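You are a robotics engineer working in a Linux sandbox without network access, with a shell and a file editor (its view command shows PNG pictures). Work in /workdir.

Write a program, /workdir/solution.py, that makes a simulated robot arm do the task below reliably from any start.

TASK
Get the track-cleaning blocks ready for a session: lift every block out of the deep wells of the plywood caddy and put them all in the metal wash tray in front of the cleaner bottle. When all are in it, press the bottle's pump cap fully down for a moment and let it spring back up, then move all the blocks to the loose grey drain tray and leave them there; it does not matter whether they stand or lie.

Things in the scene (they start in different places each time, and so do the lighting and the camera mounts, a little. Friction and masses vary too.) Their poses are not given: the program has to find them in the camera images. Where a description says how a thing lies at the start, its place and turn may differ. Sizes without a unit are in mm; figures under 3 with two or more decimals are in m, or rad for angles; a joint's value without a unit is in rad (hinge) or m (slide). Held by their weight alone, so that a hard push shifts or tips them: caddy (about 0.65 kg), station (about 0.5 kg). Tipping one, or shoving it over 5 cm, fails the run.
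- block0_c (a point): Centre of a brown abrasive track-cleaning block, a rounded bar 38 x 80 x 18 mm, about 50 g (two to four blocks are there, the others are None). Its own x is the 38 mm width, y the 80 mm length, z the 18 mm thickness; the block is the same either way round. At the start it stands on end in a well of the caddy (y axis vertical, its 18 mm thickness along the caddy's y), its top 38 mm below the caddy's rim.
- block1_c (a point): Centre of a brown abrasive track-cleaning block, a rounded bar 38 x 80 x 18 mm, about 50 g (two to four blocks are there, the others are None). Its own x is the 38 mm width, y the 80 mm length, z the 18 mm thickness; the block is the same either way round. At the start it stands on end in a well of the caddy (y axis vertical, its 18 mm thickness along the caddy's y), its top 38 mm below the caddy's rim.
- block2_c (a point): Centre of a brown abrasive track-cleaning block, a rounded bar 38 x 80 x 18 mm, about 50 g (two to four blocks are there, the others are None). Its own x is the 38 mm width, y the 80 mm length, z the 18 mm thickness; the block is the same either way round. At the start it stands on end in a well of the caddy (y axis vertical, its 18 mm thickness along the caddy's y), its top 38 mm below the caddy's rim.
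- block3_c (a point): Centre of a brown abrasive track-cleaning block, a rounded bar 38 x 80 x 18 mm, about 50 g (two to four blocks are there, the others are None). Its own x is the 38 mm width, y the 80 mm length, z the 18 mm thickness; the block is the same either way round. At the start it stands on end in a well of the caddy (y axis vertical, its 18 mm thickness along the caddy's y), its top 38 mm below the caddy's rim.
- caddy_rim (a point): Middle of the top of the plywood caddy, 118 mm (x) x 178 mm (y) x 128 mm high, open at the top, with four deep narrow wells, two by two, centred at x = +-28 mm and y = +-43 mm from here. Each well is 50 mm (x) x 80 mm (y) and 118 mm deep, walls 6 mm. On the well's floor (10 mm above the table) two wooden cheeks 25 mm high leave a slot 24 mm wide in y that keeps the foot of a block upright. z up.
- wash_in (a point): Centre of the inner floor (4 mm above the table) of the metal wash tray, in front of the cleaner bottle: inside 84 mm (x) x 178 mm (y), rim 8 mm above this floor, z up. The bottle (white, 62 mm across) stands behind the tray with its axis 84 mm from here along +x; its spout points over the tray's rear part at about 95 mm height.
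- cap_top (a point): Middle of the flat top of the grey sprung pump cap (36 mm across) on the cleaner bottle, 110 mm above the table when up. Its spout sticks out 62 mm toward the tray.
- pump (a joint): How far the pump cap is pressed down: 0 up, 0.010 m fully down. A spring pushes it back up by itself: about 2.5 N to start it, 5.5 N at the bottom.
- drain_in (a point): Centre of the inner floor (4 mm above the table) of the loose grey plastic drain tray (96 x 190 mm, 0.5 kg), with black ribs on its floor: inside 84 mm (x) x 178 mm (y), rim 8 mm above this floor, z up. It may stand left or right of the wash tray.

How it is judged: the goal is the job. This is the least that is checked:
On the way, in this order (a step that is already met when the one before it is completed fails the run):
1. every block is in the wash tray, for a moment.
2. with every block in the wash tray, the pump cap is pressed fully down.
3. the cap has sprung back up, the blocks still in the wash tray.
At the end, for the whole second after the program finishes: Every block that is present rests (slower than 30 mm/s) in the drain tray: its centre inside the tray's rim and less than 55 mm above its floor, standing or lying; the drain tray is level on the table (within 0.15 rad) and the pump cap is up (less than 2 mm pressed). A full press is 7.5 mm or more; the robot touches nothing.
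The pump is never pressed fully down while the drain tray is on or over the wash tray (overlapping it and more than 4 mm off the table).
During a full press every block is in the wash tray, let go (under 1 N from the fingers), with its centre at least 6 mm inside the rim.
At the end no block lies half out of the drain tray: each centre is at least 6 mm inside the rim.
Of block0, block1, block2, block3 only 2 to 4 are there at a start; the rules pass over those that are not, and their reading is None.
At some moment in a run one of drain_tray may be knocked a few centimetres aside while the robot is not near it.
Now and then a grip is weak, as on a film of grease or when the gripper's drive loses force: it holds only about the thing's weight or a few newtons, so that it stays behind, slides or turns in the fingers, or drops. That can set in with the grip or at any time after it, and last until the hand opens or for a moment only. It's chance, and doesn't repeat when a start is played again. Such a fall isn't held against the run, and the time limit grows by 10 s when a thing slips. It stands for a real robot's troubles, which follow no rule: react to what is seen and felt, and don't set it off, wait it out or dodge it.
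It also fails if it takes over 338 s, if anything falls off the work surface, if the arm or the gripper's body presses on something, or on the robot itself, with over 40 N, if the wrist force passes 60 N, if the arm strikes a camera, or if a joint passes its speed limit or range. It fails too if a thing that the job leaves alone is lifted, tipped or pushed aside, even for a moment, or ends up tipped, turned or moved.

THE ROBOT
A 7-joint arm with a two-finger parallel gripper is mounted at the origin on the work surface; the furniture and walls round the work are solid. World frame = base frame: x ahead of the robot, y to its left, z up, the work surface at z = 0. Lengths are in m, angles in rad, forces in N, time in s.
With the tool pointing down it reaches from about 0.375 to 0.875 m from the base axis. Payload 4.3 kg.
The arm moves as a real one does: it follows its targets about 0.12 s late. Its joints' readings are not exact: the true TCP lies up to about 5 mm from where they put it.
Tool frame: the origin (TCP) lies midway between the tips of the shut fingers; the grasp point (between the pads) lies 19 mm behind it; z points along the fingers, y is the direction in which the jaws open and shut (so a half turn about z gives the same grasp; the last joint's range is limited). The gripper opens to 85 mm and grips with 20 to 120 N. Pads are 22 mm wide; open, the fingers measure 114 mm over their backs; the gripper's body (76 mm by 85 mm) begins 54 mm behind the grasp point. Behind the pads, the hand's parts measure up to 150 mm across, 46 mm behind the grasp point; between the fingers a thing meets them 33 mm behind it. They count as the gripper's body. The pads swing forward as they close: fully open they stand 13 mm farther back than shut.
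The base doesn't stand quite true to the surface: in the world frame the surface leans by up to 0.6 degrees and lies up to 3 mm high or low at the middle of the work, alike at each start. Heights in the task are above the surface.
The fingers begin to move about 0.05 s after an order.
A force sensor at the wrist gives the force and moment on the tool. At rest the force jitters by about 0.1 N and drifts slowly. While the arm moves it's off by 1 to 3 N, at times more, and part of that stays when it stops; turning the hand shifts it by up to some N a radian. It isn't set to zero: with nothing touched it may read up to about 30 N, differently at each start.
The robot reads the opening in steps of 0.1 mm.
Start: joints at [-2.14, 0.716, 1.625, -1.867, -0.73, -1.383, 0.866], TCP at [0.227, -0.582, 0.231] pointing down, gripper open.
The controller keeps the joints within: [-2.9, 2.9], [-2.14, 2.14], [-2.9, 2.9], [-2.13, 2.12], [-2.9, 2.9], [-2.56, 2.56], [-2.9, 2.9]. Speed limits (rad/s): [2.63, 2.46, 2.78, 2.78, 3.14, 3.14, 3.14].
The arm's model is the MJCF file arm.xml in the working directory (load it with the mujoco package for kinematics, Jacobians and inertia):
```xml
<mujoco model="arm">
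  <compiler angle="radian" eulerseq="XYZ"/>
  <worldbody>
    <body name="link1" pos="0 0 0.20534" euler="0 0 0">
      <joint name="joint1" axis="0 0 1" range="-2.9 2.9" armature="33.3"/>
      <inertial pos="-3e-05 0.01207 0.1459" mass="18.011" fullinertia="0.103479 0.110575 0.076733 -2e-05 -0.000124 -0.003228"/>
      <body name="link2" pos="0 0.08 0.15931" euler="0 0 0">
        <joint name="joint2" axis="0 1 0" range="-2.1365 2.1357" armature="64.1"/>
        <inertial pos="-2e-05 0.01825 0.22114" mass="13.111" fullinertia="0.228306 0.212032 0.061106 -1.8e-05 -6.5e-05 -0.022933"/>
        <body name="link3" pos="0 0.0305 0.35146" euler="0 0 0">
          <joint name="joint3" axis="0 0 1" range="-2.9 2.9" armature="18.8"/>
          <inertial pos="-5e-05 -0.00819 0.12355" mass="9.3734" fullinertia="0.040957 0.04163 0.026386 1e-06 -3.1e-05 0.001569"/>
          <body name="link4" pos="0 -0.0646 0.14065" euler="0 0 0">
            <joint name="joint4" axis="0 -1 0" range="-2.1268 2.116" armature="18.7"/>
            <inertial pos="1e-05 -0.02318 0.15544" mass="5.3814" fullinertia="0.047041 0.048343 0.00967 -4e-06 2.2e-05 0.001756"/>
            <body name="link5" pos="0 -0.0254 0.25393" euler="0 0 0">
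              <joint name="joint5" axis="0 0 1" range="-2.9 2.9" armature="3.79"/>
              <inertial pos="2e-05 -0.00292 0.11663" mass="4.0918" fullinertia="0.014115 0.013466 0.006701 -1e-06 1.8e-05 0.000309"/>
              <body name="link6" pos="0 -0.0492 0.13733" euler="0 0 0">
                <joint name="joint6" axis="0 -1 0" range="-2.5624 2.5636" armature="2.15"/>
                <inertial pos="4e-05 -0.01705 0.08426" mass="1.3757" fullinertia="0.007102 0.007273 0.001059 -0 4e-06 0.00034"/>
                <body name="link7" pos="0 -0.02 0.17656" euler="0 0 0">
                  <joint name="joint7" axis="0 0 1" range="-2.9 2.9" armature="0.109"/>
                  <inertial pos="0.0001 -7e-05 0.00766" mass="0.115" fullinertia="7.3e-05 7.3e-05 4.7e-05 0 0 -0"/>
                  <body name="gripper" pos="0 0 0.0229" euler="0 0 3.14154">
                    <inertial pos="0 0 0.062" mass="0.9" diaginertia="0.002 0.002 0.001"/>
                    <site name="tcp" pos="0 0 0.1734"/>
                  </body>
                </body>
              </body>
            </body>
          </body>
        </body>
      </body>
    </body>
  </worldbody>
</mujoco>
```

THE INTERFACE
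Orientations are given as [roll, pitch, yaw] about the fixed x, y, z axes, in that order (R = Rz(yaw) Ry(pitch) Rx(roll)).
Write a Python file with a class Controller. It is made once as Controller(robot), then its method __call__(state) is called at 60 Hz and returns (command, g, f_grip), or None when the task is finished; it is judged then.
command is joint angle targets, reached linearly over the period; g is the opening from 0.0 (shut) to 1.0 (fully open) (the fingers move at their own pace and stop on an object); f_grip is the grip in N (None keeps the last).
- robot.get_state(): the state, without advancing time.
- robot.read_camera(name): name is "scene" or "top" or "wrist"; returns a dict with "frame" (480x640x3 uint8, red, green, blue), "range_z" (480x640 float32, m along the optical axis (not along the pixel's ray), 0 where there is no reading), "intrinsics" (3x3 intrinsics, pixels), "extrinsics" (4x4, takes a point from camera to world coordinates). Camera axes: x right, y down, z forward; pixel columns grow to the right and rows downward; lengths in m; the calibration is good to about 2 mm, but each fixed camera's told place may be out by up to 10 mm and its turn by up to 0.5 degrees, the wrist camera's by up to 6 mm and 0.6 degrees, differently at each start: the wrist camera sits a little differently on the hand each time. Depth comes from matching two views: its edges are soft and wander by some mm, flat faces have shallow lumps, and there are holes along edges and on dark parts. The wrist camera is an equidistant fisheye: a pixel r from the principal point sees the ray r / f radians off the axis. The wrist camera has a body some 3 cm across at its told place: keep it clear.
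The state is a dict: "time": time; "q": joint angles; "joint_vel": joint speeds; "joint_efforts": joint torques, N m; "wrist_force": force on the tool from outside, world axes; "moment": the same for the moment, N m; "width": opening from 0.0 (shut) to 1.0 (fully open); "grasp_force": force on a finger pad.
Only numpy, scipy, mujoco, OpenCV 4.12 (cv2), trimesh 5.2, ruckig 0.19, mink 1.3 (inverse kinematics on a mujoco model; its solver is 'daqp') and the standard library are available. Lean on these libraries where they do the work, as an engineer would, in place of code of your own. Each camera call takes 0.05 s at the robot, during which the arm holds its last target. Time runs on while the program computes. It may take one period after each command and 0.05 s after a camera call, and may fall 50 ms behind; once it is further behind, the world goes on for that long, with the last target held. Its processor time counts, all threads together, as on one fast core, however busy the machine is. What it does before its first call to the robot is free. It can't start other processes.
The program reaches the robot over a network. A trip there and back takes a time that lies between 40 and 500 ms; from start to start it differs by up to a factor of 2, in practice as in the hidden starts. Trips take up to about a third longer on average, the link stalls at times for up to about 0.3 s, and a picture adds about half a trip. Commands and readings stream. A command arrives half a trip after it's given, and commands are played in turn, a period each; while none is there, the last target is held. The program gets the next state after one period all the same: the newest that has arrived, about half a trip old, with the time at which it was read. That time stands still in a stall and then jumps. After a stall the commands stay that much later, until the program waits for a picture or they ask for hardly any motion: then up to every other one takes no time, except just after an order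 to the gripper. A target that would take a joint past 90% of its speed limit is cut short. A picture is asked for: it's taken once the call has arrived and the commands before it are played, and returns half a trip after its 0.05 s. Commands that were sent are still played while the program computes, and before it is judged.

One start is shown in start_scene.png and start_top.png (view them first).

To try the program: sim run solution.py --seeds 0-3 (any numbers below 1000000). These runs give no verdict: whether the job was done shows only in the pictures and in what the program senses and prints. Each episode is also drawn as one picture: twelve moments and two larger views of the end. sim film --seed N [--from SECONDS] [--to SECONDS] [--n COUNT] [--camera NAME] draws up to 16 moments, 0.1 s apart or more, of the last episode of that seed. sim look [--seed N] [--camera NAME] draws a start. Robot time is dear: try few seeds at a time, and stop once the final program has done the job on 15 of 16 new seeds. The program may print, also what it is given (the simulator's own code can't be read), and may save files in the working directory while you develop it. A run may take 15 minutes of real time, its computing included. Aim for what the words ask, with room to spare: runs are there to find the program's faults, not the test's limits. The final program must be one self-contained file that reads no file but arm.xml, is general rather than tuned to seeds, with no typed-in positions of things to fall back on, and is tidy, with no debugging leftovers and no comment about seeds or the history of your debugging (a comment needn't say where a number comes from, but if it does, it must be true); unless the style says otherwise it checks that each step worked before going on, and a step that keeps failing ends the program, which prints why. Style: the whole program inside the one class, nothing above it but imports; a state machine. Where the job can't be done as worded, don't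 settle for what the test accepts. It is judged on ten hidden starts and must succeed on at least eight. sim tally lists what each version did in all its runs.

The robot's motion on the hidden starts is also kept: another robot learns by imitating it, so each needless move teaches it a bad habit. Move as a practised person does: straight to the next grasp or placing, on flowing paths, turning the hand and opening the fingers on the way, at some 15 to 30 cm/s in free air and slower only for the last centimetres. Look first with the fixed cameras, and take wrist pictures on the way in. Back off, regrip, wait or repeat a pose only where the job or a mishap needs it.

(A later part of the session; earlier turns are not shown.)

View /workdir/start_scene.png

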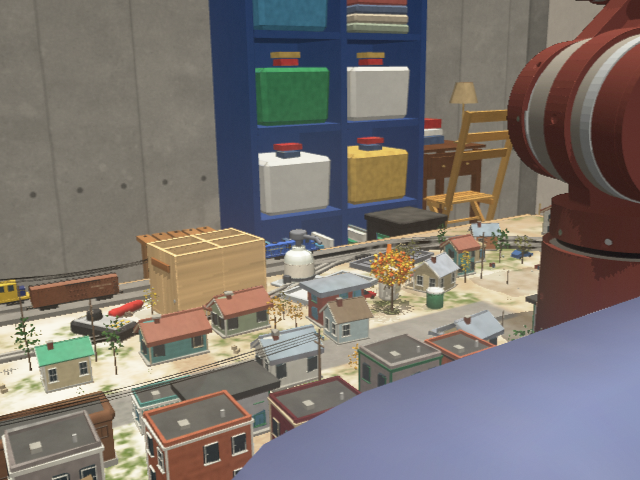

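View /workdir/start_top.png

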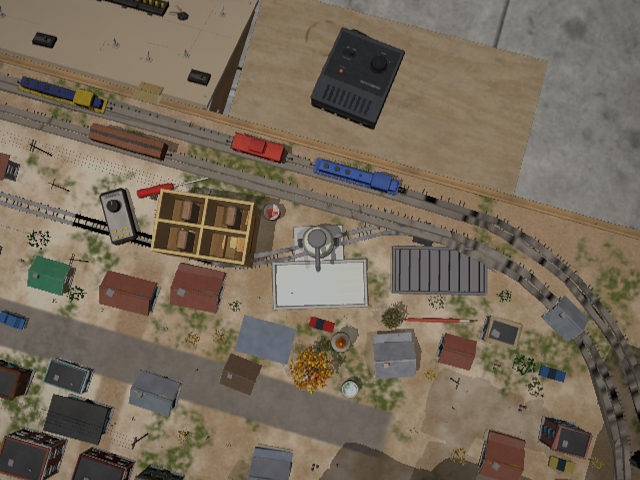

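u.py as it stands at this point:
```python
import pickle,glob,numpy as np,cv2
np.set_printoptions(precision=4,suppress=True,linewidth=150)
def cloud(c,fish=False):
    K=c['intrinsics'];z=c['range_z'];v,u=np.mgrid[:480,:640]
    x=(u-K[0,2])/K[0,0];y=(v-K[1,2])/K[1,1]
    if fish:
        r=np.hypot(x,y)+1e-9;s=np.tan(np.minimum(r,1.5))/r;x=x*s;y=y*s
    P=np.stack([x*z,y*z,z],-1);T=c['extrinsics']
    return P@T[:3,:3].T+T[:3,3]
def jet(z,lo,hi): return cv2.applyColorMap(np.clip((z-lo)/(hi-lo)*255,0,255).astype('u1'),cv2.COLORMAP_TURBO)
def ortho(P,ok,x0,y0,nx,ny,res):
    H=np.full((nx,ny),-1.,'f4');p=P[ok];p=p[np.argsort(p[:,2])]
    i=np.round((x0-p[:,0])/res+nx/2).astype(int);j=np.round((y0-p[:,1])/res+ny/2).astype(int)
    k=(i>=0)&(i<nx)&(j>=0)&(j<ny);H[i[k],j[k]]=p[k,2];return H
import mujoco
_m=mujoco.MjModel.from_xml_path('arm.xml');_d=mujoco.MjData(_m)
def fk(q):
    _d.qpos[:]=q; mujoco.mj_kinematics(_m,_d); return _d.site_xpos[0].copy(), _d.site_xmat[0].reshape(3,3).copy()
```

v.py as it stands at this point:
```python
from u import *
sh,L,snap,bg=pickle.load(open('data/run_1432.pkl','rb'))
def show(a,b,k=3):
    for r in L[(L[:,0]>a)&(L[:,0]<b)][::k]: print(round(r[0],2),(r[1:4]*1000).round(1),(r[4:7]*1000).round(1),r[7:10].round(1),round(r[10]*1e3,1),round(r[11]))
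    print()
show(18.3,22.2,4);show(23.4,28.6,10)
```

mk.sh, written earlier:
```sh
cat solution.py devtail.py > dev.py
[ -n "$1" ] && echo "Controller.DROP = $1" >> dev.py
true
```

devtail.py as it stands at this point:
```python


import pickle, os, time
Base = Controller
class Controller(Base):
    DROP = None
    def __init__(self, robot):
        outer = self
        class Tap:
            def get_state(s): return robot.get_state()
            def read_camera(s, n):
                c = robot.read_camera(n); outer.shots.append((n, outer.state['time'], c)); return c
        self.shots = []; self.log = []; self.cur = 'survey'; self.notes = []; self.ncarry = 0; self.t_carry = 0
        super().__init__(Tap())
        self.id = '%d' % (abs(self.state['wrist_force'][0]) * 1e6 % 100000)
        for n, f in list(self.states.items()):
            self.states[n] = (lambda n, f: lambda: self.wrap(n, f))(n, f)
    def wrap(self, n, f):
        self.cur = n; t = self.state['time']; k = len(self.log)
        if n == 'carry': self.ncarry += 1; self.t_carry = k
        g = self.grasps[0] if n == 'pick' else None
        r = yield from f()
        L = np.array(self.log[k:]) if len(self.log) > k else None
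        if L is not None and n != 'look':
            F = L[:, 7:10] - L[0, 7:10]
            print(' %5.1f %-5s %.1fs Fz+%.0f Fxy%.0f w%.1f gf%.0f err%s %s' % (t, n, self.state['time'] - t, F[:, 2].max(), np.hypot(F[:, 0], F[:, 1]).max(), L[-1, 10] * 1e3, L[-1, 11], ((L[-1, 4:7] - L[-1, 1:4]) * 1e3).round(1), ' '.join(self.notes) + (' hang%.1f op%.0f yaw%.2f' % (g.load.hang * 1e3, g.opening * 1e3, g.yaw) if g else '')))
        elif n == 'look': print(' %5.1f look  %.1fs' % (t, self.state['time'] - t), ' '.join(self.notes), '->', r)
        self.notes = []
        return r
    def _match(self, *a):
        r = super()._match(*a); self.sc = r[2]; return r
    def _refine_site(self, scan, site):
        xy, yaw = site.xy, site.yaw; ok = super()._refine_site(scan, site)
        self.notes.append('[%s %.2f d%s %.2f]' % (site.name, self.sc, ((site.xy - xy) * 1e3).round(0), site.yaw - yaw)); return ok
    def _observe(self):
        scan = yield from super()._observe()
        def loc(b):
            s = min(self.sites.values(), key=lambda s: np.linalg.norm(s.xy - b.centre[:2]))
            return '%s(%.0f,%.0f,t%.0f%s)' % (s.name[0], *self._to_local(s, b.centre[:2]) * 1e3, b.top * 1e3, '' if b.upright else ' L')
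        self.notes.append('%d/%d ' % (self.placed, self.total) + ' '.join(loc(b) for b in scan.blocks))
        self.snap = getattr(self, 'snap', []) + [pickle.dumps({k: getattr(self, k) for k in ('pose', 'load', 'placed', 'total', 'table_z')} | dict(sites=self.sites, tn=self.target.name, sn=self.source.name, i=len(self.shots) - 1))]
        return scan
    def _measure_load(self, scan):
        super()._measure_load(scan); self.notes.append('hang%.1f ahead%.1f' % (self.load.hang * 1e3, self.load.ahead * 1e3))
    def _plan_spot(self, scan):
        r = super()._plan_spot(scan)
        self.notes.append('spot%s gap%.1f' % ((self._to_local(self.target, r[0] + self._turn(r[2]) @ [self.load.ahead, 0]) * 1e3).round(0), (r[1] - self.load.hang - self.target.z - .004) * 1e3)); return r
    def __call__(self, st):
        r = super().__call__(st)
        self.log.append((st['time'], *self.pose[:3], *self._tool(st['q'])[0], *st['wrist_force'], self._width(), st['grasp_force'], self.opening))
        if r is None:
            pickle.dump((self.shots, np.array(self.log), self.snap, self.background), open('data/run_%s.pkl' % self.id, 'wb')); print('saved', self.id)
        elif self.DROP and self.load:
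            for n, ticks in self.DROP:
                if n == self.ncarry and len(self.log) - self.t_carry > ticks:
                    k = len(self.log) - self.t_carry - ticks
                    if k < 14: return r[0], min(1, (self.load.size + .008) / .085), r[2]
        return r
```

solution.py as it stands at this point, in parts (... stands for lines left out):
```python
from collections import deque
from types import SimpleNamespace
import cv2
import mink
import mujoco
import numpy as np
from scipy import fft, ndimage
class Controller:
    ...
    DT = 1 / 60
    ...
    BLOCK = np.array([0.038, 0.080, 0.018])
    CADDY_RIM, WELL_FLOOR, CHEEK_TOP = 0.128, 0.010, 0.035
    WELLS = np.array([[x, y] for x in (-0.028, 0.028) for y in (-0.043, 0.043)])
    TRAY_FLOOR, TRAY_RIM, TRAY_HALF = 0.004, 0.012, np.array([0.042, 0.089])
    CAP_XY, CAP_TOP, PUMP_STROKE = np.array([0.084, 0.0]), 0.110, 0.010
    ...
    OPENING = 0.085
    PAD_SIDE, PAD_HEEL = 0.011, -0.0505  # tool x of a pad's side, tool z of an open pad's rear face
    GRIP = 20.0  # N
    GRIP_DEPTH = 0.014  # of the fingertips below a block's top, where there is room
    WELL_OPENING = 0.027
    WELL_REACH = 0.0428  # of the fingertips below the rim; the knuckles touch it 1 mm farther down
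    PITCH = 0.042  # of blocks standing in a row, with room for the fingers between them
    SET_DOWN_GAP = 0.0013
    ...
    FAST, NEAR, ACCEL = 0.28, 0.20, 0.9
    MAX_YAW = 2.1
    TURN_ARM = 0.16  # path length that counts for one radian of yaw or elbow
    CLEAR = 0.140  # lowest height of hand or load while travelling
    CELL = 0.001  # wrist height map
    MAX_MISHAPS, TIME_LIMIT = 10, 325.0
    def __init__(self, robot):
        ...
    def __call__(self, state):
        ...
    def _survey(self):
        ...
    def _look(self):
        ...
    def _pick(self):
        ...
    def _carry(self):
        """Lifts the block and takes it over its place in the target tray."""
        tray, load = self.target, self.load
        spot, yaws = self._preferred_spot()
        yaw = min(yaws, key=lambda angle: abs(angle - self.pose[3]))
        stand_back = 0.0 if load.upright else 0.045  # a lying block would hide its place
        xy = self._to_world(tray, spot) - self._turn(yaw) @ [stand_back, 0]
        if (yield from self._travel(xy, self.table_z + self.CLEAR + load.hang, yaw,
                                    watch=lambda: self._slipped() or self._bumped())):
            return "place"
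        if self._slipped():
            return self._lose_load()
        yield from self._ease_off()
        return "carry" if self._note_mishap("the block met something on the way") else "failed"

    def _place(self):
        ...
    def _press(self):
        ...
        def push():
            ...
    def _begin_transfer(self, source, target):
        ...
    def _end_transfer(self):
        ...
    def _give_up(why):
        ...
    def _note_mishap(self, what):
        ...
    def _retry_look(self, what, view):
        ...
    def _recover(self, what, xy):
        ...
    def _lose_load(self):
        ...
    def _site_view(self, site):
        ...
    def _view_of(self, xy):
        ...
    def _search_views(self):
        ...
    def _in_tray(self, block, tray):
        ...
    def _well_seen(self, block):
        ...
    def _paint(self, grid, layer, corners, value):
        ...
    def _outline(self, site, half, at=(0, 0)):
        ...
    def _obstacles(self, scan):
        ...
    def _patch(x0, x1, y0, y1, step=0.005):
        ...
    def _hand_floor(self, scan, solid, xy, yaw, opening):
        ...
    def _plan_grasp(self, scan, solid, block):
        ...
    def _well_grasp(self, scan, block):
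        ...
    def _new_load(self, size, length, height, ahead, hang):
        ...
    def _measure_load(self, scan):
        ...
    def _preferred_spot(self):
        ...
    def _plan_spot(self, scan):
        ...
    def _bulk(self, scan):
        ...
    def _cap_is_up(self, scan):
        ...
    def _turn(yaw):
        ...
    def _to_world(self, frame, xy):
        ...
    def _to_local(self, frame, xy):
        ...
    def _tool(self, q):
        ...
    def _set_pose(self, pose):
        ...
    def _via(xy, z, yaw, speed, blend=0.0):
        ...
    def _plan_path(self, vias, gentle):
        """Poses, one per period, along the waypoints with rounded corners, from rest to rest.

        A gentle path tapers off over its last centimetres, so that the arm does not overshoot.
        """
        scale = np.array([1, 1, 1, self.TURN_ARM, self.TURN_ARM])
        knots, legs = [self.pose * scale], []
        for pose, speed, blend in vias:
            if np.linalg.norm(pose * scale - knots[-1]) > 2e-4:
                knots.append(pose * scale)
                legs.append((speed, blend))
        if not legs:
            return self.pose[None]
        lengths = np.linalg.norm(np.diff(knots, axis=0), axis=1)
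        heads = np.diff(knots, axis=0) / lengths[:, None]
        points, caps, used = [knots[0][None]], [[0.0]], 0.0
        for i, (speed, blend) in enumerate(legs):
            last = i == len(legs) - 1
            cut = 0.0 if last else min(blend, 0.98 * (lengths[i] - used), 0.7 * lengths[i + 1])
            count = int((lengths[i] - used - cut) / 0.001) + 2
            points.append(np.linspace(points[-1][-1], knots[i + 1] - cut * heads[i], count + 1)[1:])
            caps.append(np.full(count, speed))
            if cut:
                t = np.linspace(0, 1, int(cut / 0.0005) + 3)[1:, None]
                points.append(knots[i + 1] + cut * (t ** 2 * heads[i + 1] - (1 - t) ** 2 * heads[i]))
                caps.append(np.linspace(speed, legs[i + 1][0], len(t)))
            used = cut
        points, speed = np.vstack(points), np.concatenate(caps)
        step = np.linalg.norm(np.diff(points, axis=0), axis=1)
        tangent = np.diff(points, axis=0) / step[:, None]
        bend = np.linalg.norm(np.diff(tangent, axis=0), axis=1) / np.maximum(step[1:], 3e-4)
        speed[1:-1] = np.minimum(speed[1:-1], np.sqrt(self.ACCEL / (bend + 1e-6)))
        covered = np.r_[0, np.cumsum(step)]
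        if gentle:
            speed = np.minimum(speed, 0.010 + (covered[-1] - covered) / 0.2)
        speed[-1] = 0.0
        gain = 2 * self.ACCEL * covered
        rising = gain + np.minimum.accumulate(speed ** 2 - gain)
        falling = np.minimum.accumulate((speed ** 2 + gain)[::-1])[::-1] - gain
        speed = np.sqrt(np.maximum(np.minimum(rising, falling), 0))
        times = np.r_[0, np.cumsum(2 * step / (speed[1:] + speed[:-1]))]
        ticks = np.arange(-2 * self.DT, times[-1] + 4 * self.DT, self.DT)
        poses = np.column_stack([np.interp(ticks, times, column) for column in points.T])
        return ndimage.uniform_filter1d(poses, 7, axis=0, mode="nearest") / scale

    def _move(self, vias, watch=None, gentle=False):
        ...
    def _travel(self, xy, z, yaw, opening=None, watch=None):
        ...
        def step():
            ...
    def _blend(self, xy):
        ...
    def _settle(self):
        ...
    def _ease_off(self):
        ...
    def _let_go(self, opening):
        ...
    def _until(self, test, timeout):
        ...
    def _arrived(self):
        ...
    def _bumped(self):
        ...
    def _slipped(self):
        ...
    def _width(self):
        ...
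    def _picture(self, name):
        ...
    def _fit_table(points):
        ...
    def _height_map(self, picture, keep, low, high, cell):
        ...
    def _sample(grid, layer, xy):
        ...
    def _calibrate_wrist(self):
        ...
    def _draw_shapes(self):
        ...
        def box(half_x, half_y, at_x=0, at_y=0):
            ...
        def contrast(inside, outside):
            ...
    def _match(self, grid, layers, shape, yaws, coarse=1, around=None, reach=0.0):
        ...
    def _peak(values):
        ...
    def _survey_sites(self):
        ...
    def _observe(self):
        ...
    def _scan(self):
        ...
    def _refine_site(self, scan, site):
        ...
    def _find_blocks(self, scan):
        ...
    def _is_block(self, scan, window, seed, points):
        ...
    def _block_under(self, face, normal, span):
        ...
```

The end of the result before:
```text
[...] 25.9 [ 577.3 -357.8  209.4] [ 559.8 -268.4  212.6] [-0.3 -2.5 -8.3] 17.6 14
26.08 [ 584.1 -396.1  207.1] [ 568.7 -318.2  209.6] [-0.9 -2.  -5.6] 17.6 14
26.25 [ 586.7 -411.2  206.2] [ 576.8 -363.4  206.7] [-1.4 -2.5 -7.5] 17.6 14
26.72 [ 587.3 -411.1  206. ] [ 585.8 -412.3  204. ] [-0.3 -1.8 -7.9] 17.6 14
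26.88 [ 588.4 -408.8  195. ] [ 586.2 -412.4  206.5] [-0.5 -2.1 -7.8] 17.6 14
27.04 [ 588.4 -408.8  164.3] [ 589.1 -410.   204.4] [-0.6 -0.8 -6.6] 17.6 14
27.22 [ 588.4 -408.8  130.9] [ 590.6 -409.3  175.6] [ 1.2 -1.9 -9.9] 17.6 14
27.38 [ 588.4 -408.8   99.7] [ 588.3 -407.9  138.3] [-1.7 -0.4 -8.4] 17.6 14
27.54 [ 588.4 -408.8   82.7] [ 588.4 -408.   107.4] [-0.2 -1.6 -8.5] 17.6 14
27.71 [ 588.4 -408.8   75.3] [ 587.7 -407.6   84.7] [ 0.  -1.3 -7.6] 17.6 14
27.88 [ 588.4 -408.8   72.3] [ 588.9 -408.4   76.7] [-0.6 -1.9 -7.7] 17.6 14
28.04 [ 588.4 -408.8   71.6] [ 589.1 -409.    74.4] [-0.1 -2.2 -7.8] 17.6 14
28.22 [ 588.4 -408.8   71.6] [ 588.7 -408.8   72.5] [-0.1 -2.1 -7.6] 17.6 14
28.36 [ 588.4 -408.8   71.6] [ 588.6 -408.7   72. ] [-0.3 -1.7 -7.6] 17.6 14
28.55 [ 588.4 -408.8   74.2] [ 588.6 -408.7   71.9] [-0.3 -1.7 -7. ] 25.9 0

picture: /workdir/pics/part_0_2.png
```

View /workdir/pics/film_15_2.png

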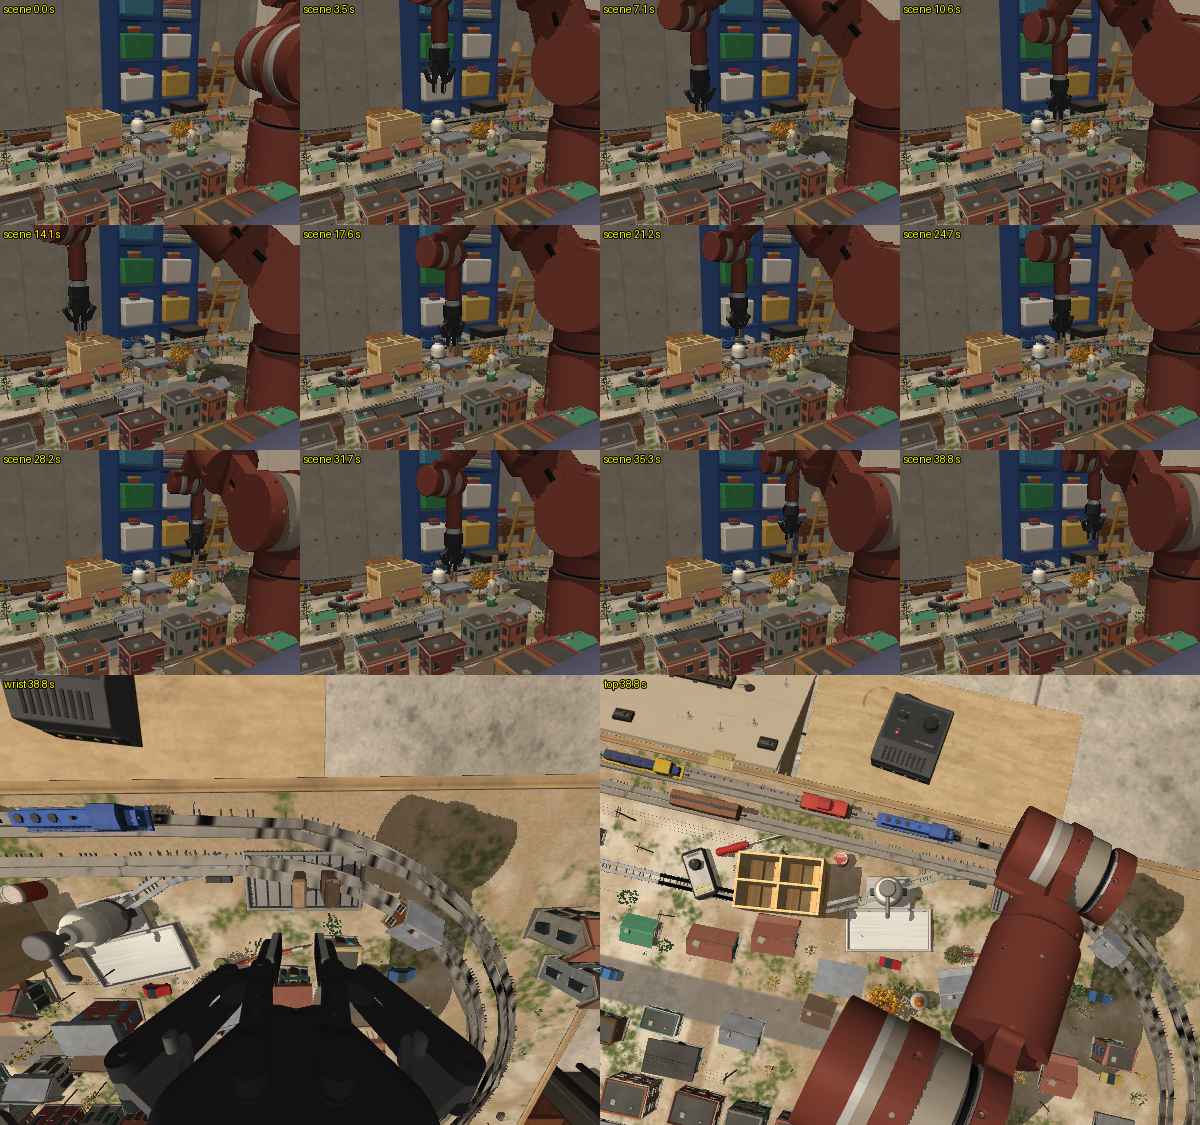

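```bash
cd /workdir; python - <<'E'
s=open('devtail.py').read()
s=s.replace("st['grasp_force'], self.opening))","st['grasp_force'], self.opening, *self.arm.q, *st['q'], *st['joint_vel'], *st['joint_efforts'], *(r[0] if r else self.arm.q)))")
open('devtail.py','w').write(s)
s=open('solution.py').read()
a='''        if (yield from self._travel(xy, self.table_z + self.CLEAR + load.hang, yaw,
                                    watch=lambda: self._slipped() or self._bumped())):
            return "place"
        if self._slipped():
            return self._lose_load()
        yield from self._ease_off()
        return "carry" if self._note_mishap("the block met something on the way") else "failed"
'''
b='''        held = yield from self._travel(xy, self.table_z + self.CLEAR + load.hang, yaw, watch=self._slipped)
        return "place" if held else self._lose_load()
'''
assert a in s
open('solution.py','w').write(s.replace(a,b))
E
sh mk.sh; sim run dev.py --seeds 0
```

```text
seed 0: ran (52.63 s, 0.12 s of it while the program computed)
  peaks (forces smoothed over 0.04 s; joint_speed as a share of its limit): {'wrist_N': 8.76, 'joint_speed': 0.5}
  printed:
       0.0 look  4.2s [caddy 0.65 d[-8. -2.] 0.02] 0/3 c(-33,-43,t90) c(-30,42,t90) c(30,-42,t90) -> pick
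       4.2 pick  2.1s Fz+2 Fxy4 w17.5 gf6 err[0.1 0.3 0.2]  hang75.6 op27 yaw-0.24
       6.2 carry 2.1s Fz+1 Fxy6 w16.9 gf20 err[ 2.9 16.8  1.9] 
       8.3 place 2.0s Fz+3 Fxy2 w22.8 gf0 err[-0.1  0.3  0. ] [wash 0.65 d[-3.  4.] 0.01] 0/3  hang77.3 ahead3.4 spot[-11. -51.] gap0.9
      10.3 pick  2.9s Fz+2 Fxy4 w17.5 gf6 err[0.  0.3 0.2]  hang75.8 op27 yaw-0.24
      13.2 carry 2.0s Fz+0 Fxy3 w16.9 gf22 err[ 7.  14.3  2. ] 
      15.2 place 2.0s Fz+2 Fxy3 w21.6 gf0 err[-0.1  0.2 -0.2] [wash 0.63 d[-0.  0.] 0.00] 1/3 w(-8,-49,t84) hang76.7 ahead-2.4 spot[-11.  -9.] gap1.3
      17.2 pick  3.2s Fz+3 Fxy4 w17.5 gf5 err[-0.   0.2  0.3]  hang75.8 op27 yaw-0.24
      20.3 carry 2.1s Fz+2 Fxy3 w16.8 gf21 err[ 7.6 25.2  2.5] 
      22.4 place 2.4s Fz+2 Fxy3 w22.8 gf0 err[0.3 0.3 0.1] [wash 0.53 d[-0. -1.] 0.00] 2/3 w(-9,-10,t84) w(-8,-48,t84) hang77.6 ahead-1.2 spot[-11.  33.] gap1.8
    25.6 s: all 3 blocks are in the wash tray
      24.8 look  0.7s [wash 0.55 d[ 0. -1.] -0.00] 3/3 w(-8,33,t84) w(-9,-10,t84) w(-9,-50,t84) -> press
      25.6 press 2.9s Fz+6 Fxy5 w0.0 gf3 err[-0.3 -0.2  0. ] 
      28.4 look  1.3s [wash 0.56 d[-5.  0.] 0.01] 0/3 w(-8,36,t84) w(-9,-11,t84) w(-9,-49,t84) -> pick
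      29.7 pick  2.1s Fz+4 Fxy2 w18.1 gf3 err[ 0.2 -0.3  0.3]  hang66.2 op24 yaw0.22
      31.8 carry 1.9s Fz+0 Fxy4 w17.1 gf26 err[-9.  56.5  4. ] 
      33.8 place 2.3s Fz+4 Fxy5 w21.7 gf0 err[0.4 0.3 0.2] [drain 0.49 d[-1.  3.] 0.01] 0/3  hang71.1 ahead-1.6 spot[  0. -51.] gap0.5
      36.1 pick  3.1s Fz+3 Fxy3 w19.7 gf0 err[ 0.1 -0.2  0.4]  hang66.1 op28 yaw0.19
      39.2 carry 1.9s Fz+2 Fxy5 w17.3 gf22 err[-5.  17.   0.3] 
      41.1 place 2.0s Fz+1 Fxy4 w22.0 gf0 err[ 0.  -0.2  0.3] [drain 0.48 d[-1.  0.] -0.01] 1/3 d(4,-50,t84) hang67.5 ahead-2.9 spot[-0. -9.] gap1.1
      43.1 pick  3.1s Fz+3 Fxy5 w19.6 gf0 err[0.2 0.2 0.3]  hang66.5 op29 yaw0.14
      46.2 carry 1.9s Fz+0 Fxy4 w17.3 gf22 err[-4.5 14.7  0.4] 
      48.1 place 2.0s Fz+3 Fxy4 w20.8 gf0 err[ 0.3 -0.   0.3] [drain 0.45 d[-0. -0.] 0.00] 2/3 d(2,-9,t84) d(4,-50,t84) hang68.1 ahead-3.1 spot[-0. 33.] gap1.7
    51.0 s: all 3 blocks are in the drain tray
      50.1 look  0.9s [drain 0.47 d[ 0. -0.] -0.00] 3/3 d(2,33,t84) d(2,-8,t84) d(4,-50,t84) -> done
    saved 81977
seed 0 drawn, picture: /workdir/pics/film_16_0.png
1 run
```

```bash
cd /workdir; cat > v.py <<'E'
from u import *
sh,L,snap,bg=pickle.load(open('data/run_81977.pkl','rb'))
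qc,qm,qv,tau=L[:,13:20],L[:,20:27],L[:,27:34],L[:,34:41]
im=np.full((1500,1800,3),255,'u1')
def plot(row,x,y,col,sc):
    cv2.polylines(im,[np.int32(np.c_[x,row-y*sc])],False,col,1,cv2.LINE_AA)
for k,(a,b) in enumerate(((13,15.2),(17.1,22.3))):
  m=(L[:,0]>a)&(L[:,0]<b);n=np.arange(m.sum());x=n*3.5+(0,600)[k];t=(L[m,0]-L[m,0][0])*210+(0,600)[k]
  for r,j in enumerate((0,1,3,5)):
    plot(150+r*280,x,np.gradient(qc[m,j])*60,(255,0,0),180);plot(150+r*280,t,qv[m,j],(0,0,255),180);plot(150+r*280,x,0*x,(0,0,0),1)
  # path deviation
  d=[];P=L[m,1:4];Pf=np.column_stack([np.interp(np.arange(0,len(P)-1,.1),n,c) for c in P.T])
  for p in L[m,4:7]:
    d.append(p-Pf[np.argmin(np.linalg.norm(Pf-p,axis=1))])
  d=np.array(d)
  for j,c in enumerate(((0,0,255),(0,160,0),(255,0,0))): plot(1350,t,d[:,j],c,15000)
  plot(1350,x,0*x,(0,0,0),1)
cv2.imwrite('a.png',im)
E
python v.py
```

View /workdir/a.png

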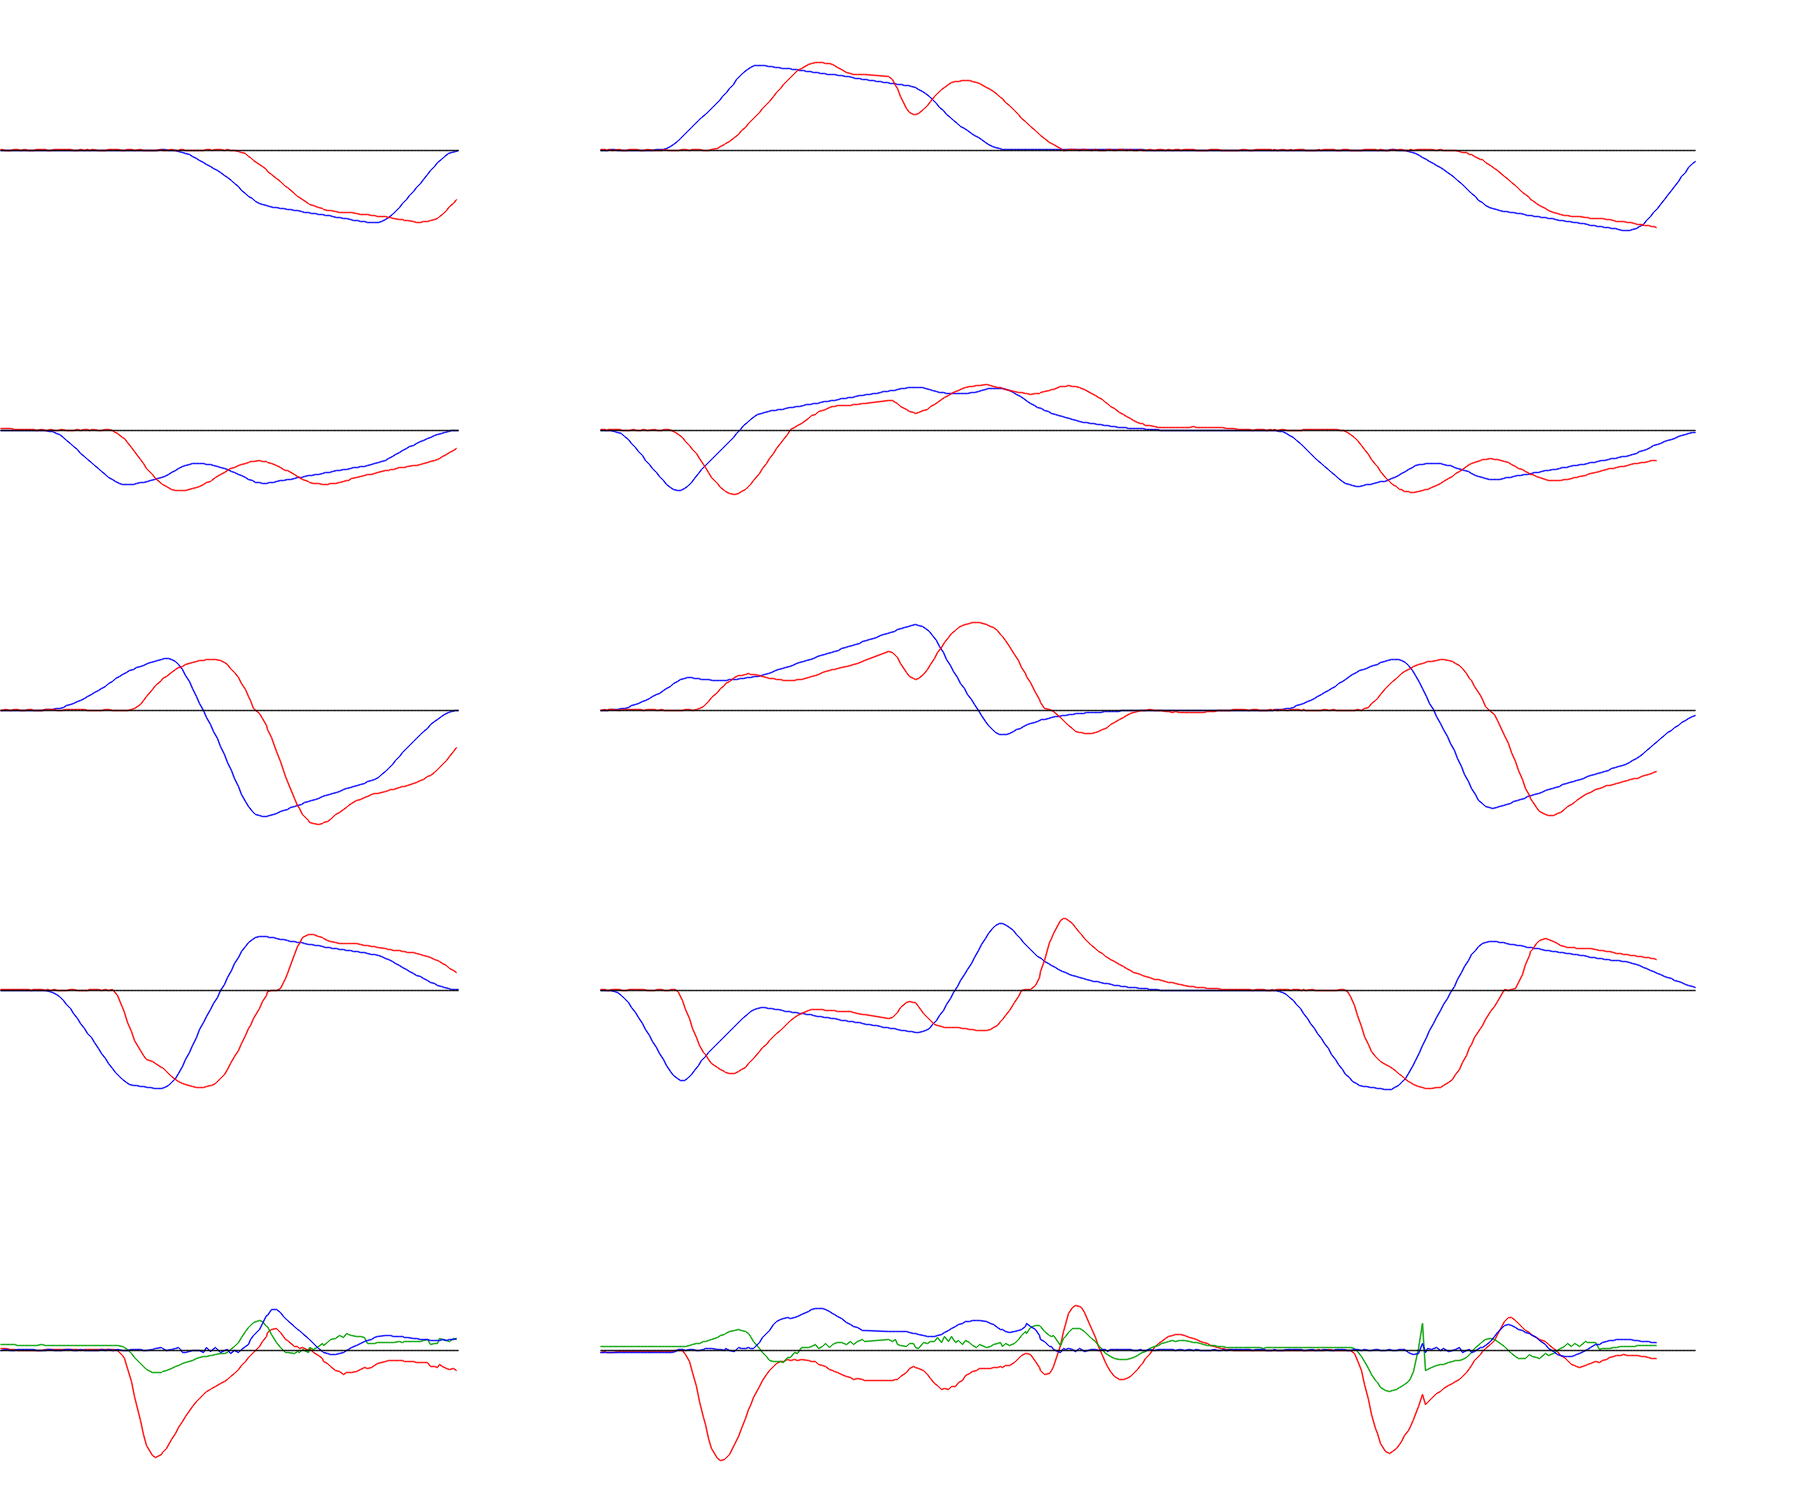

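```bash
cd /workdir; cat > v.py <<'E'
from u import *
import u
sh,L,snap,bg=pickle.load(open('data/run_81977.pkl','rb'))
qc,qm,qv,tau=L[:,13:20],L[:,20:27],L[:,27:34],L[:,34:41];t=L[:,0]
k=np.r_[True,np.diff(t)>0];T=np.arange(t[0],t[-1],1/120)
I=lambda A:np.column_stack([np.interp(T,t[k],c) for c in A[k].T])
from scipy.ndimage import gaussian_filter1d as gf
Q,V,TA=I(qm),I(qv),I(tau);A=gf(V,2,axis=0,order=1)*120
m,d=u._m,u._d;ID=[];G=[]
for q,v,a in zip(Q,V,A):
    d.qpos[:]=q;d.qvel[:]=v;d.qacc[:]=a;mujoco.mj_inverse(m,d);ID.append(d.qfrc_inverse.copy());G.append(d.qfrc_bias.copy())
ID=np.array(ID);G=np.array(G);Rr=gf(TA-ID,2,axis=0)
for j in range(7):
    mv=abs(V[:,j])>.03
    if mv.sum()>50: print(j,'fric,visc,off',np.linalg.lstsq(np.c_[np.sign(V[mv,j]),V[mv,j],np.ones(mv.sum())],Rr[mv,j],rcond=None)[0])
U=TA-G
for a,b in((13.1,14.6),(20.2,21.8),(39.1,40.6),(46.1,47.6)):
  i=np.where((t>a)&(t<b))[0];tc=t[i[0]]+np.arange(-30,len(i))/60;C=qc[i[0]-30:i[-1]+1];w=(T>a)&(T<b-.1)
  for j in (0,1,3,5,6):
    best=None
    for dl in np.arange(0.02,.3,.004):
        e=np.interp(T[w]-dl,tc,C[:,j])-Q[w,j];X=np.c_[e,V[w,j],np.cumsum(e)/120,np.ones(w.sum())]
        c,*_=np.linalg.lstsq(X,U[w,j],rcond=None);r=np.std(X@c-U[w,j])
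        if best is None or r<best[0]: best=(r,dl,c)
    print(a,j,np.round(best[:2],3),best[2].round(1),U[w,j].std().round(2))
E
python v.py
```

```text
0 fric,visc,off [22.8387 24.4705 -0.111 ]
1 fric,visc,off [27.9239 30.5383  0.5904]
2 fric,visc,off [13.5397 11.6685  1.0685]
3 fric,visc,off [20.8595 22.2771  0.5104]
4 fric,visc,off [6.532  6.5137 0.0137]
5 fric,visc,off [5.469  3.6399 0.028 ]
6 fric,visc,off [ 0.6604  0.1938 -0.0051]
13.1 0 [1.062 0.16 ] [ 8890.6  -497.8 -5063.7    -2. ] 24.16
13.1 1 [5.783 0.136] [9228.  -661.4  120.5   27.8] 54.89
13.1 3 [2.505 0.168] [5828.  -370.4 1573.7  -19.1] 39.95
13.1 5 [2.08  0.136] [812.9 -62.3 292.6   4.9] 7.07
13.1 6 [0.079 0.192] [  435.4    -4.3 -1405.2     0.7] 0.7
20.2 0 [1.609 0.148] [6714.5 -606.  1564.8  -16. ] 16.32
20.2 1 [5.282 0.132] [ 8596.4  -604.1 -1068.5    28. ] 54.24
20.2 3 [3.842 0.156] [4937.8 -396.8 2617.8  -18.7] 37.54
20.2 5 [2.177 0.128] [693.7 -57.8 285.7   4.9] 6.98
20.2 6 [0.144 0.02 ] [26.5 -4.1  2.   0.7] 0.71
39.1 0 [0.66  0.168] [ 5303.7  -406.3 -1255.4   -22.9] 20.78
39.1 1 [3.887 0.188] [13592.7  -930.7  3622.7    24.2] 85.38
39.1 3 [1.083 0.196] [5478.3 -315.7  272.9  -19.7] 23.93
39.1 5 [1.585 0.12 ] [491.4 -51.5 156.1   5.8] 5.61
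39.1 6 [0.104 0.212] [ 387.1  -11.  -327.2    0.6] 0.69
46.1 0 [0.441 0.156] [5993.1 -457.4 -863.5  -23. ] 21.79
46.1 1 [3.819 0.172] [13776.1  -933.1  3798.3    21.8] 83.35
46.1 3 [0.898 0.18 ] [5577.8 -319.9  260.4  -19.6] 23.98
46.1 5 [1.599 0.104] [496.4 -52.5 169.1   5.7] 5.86
46.1 6 [0.095 0.204] [ 473.4   -9.  -653.     0.6] 0.67
```

```bash
cd /workdir; cat solution.py > ex2.py; cat >> ex2.py <<'E'
Base=Controller
class Controller(Base):
    def __init__(s,r):
        super().__init__(r);s.running=s.run();s.add=np.zeros(7);s.band=np.zeros(7);s.prev=s.arm.q.copy();s.lg=[];s.v0=.02
    def wait(s,t): yield from s._until(lambda:False,t)
    def run(s):
        yield from s._move([s._via([.58,-.3],.33,0,.28)]);yield from s.wait(1.5)
        for sg in(1,-1,1):
            t0=np.mean([l[1] for l in s.lg[-10:]],0);q0=np.mean([l[2] for l in s.lg[-10:]],0)
            s.add=s.add+sg*.001;yield from s.wait(.45)
            t1=np.mean([l[1] for l in s.lg[-6:]],0);q1=np.mean([l[2] for l in s.lg[-6:]],0);yield from s.wait(.5)
            t2=np.mean([l[1] for l in s.lg[-6:]],0)
            print(((t1-t0)/(sg*.001-(q1-q0))).round(0),((q1-q0)*1e3).round(2),(t2-t1).round(2))
        s.add*=0
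        for b2,b4,b6,v0 in((0,0,0,.02),(2,3.5,3,.02),(2,3.5,5,.02),(2,3.5,7,.02),(2,5,5,.02),(2,3.5,5,.005),(1,2.5,4,.005)):
            s.band=np.array([2.5,b2,0,b4,0,b6,0])*1e-3;s.v0=v0;o=[]
            for z in(.21,.33):
                n=len(s.lg);yield from s._move([s._via([.58,-.3],z,0,.2 if z<.3 else .28)],gentle=z<.3);yield from s.wait(.25)
                e1=s.lg[-1][0]-[.58,-.3,z];yield from s.wait(.35)
                P=np.array([l[0] for l in s.lg[n+10:]])-[.58,-.3,z];r=P[:,:2]@[.888,-.46]
                o+=['rad %.1f..%.1f zmin %.1f e %s %s'%(r.min()*1e3,r.max()*1e3,P[:,2].min()*1e3,(e1*1e3).round(1),(P[-1]*1e3).round(1))]
            print(b2,b4,b6,v0,o)
        return 'done'
    def __call__(s,st):
        s.lg.append((s._tool(st['q'])[0],st['joint_efforts'],st['q']))
        r=super().__call__(st)
        if r is None: return r
        v=(r[0]-s.prev)*60;s.prev=r[0]
        return r[0]+s.add+s.band*np.tanh(v/s.v0),r[1],r[2]
E
sim run ex2.py --seeds 5
```

```text
seed 5: ran (31.46 s)
  peaks (forces smoothed over 0.04 s; joint_speed as a share of its limit): {'wrist_N': 1.72, 'joint_speed': 0.37}
  printed:
    [29240.   501.  1019.  4463.  2022.  2710.   749.] [ 0.    1.42  1.16  1.83  1.11 -0.04  0.  ] [14.84  0.36  0.07 -5.5  -1.08  2.99  0.55]
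    [6.0410e+03 2.4238e+04 1.0637e+04 1.4557e+04 4.9450e+03 1.5000e+01
     4.0400e+02] [ 1.05 -0.01 -0.    0.01 -0.01  0.    0.27] [-1.356e+01 -2.736e+01 -1.227e+01 -1.521e+01 -5.130e+00 -1.000e-02
     -4.600e-01]
    [  772. -5148. -2536. -5434. -1117.  2887.   314.] [-0.    0.   -0.01  0.    0.01  0.01 -0.01] [-0.05 -5.13 -2.52  1.13 -1.08  2.96  0.34]
    0 0 0 0.02 ['rad -1.6..2.1 zmin 0.2 e [-0.1 -0.5  0.5] [-0.2 -0.6  0.2]', 'rad -6.3..2.1 zmin -119.8 e [-2.4  0.3 -4. ] [ 0.1 -0.7 -0.1]']
    2 3.5 3 0.02 ['rad -2.2..2.5 zmin -0.1 e [ 0.1 -0.2  0.4] [-0.  -0.1 -0.1]', 'rad -3.7..2.1 zmin -120.2 e [ 1.6 -0.5  2.3] [0.2 0.1 0. ]']
    2 3.5 5 0.02 ['rad -3.3..1.0 zmin -0.2 e [ 0.4 -0.   0.1] [ 0.4  0.  -0.2]', 'rad -4.6..1.2 zmin -120.3 e [ 1.  -0.3  2.6] [0.  0.2 0.3]']
    2 3.5 7 0.02 ['rad -2.1..2.2 zmin -0.2 e [ 0.9 -0.5  0.2] [ 0.2 -0.2 -0.2]', 'rad -5.6..0.2 zmin -120.2 e [-0.1 -0.6  2.4] [-0.7 -0.3  0.1]']
    2 5 5 0.02 ['rad -3.4..0.9 zmin -0.4 e [-0.2 -0.6 -0. ] [-0.3 -0.5 -0.4]', 'rad -2.5..2.5 zmin -120.4 e [ 2.  -0.8  3.6] [-0.   0.4  0.1]']
    2 3.5 5 0.005 ['rad -2.8..1.3 zmin -1.2 e [ 0.3  0.6 -1.1] [-0.6  0.9 -1.1]', 'rad -2.3..2.0 zmin -120.7 e [ 1.6 -0.   3.6] [-0.3  0.8  0.1]']
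    1 2.5 4 0.005 ['rad -2.2..2.0 zmin -0.4 e [ 0.4  0.3 -0.4] [ 0.1 -0.1 -0.4]', 'rad -3.5..1.5 zmin -120.4 e [ 1.  -0.7  2.2] [-0.6 -0.4  0.5]']
seed 5 drawn, picture: /workdir/pics/film_17_5.png
1 run
```

```bash
cd /workdir; python - <<'E'
s=open('ex2.py').read()
s=s.replace("for sg in(1,-1,1):","for sg in():").replace("((0,0,0,.02),(2,3.5,3,.02),(2,3.5,5,.02),(2,3.5,7,.02),(2,5,5,.02),(2,3.5,5,.005),(1,2.5,4,.005))","((0,0,0,.02),(0,0,0,.021),(0,2,0,.01),(0,2,0,.011),(0,3,0,.01),(0,3,0,.011),(0,3,2,.011),(1,3,1,.021),(0,4,0,.021))")
s=s.replace("s.v0=v0;","s.v0=v0;s.soft=round(v0*1000)%10;").replace("s.lg=[];","s.lg=[];s.soft=0;").replace("[2.5,b2","[0,b2")
s=s.replace("        speed[-1] = 0.0\n","        if self.soft: speed[1:]=np.minimum(speed,0.02+covered/0.15)[1:]\n        speed[-1] = 0.0\n")
open('ex2.py','w').write(s)
E
sim run ex2.py --seeds 6
```

```text
seed 6: ran (36.88 s)
  peaks (forces smoothed over 0.04 s; joint_speed as a share of its limit): {'wrist_N': 2.13, 'joint_speed': 0.4}
  printed:
    0 0 0 0.02 ['rad -0.2..4.7 zmin 0.3 e [ 0.1 -0.1  0.6] [ 0.1 -0.2  0.3]', 'rad -6.5..0.5 zmin -119.9 e [-0.2  0.  -0.9] [-0.9  0.4 -0.9]']
    0 0 0 0.021 ['rad -1.6..3.3 zmin 0.2 e [ 0.2 -0.   0.4] [ 0.2 -0.   0.3]', 'rad -5.0..1.9 zmin -119.8 e [ 1.  -0.4  1.4] [ 0.4 -0.1  0.8]']
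    0 2 0 0.01 ['rad -3.8..0.4 zmin -0.1 e [-0.4  0.3  0.7] [-0.2  0.2 -0.1]', 'rad -2.8..3.1 zmin -120.1 e [ 1.7 -0.7  1. ] [ 0.9 -0.3  0.8]']
    0 2 0 0.011 ['rad -4.1..4.0 zmin 0.0 e [-0.2  0.4  1.6] [-0.   0.3  0. ]', 'rad -1.9..3.8 zmin -120.0 e [ 1.8 -0.8  0.8] [-0.2  0.1 -0.1]']
    0 3 0 0.01 ['rad -3.7..0.7 zmin -0.3 e [-0.7  0.2 -0.1] [-0.6  0.2 -0.2]', 'rad -4.0..6.2 zmin -120.2 e [ 2.  -0.9 -3.4] [ 0.8 -0.7  0.9]']
    0 3 0 0.011 ['rad -4.2..0.2 zmin -0.3 e [-0.5  0.4 -0.2] [-0.5  0.4 -0.3]', 'rad -0.6..4.2 zmin -120.4 e [ 2.7 -1.   3.1] [ 0.3 -0.1  0.2]']
    0 3 2 0.011 ['rad -3.5..0.2 zmin -0.4 e [-0.3  0.2 -0. ] [-0.3  0.3 -0.4]', 'rad -1.0..3.1 zmin -120.4 e [ 2.4 -0.6  3.1] [0.6 0.2 0.2]']
    1 3 1 0.021 ['rad -4.2..0.1 zmin -0.0 e [-0.3  0.1  0.2] [-0.3  0.1 -0. ]', 'rad -2.1..3.8 zmin -120.1 e [ 2.6 -1.1  3.7] [ 0.3 -0.2  0.4]']
    0 4 0 0.021 ['rad -4.8..0.1 zmin -0.1 e [-0.5 -0.1  0.1] [-0.2  0.2 -0.1]', 'rad -0.3..4.6 zmin -120.1 e [ 2.9 -1.1  3.2] [ 0.4 -0.1  0.3]']
seed 6 drawn, picture: /workdir/pics/film_18_6.png
1 run
```

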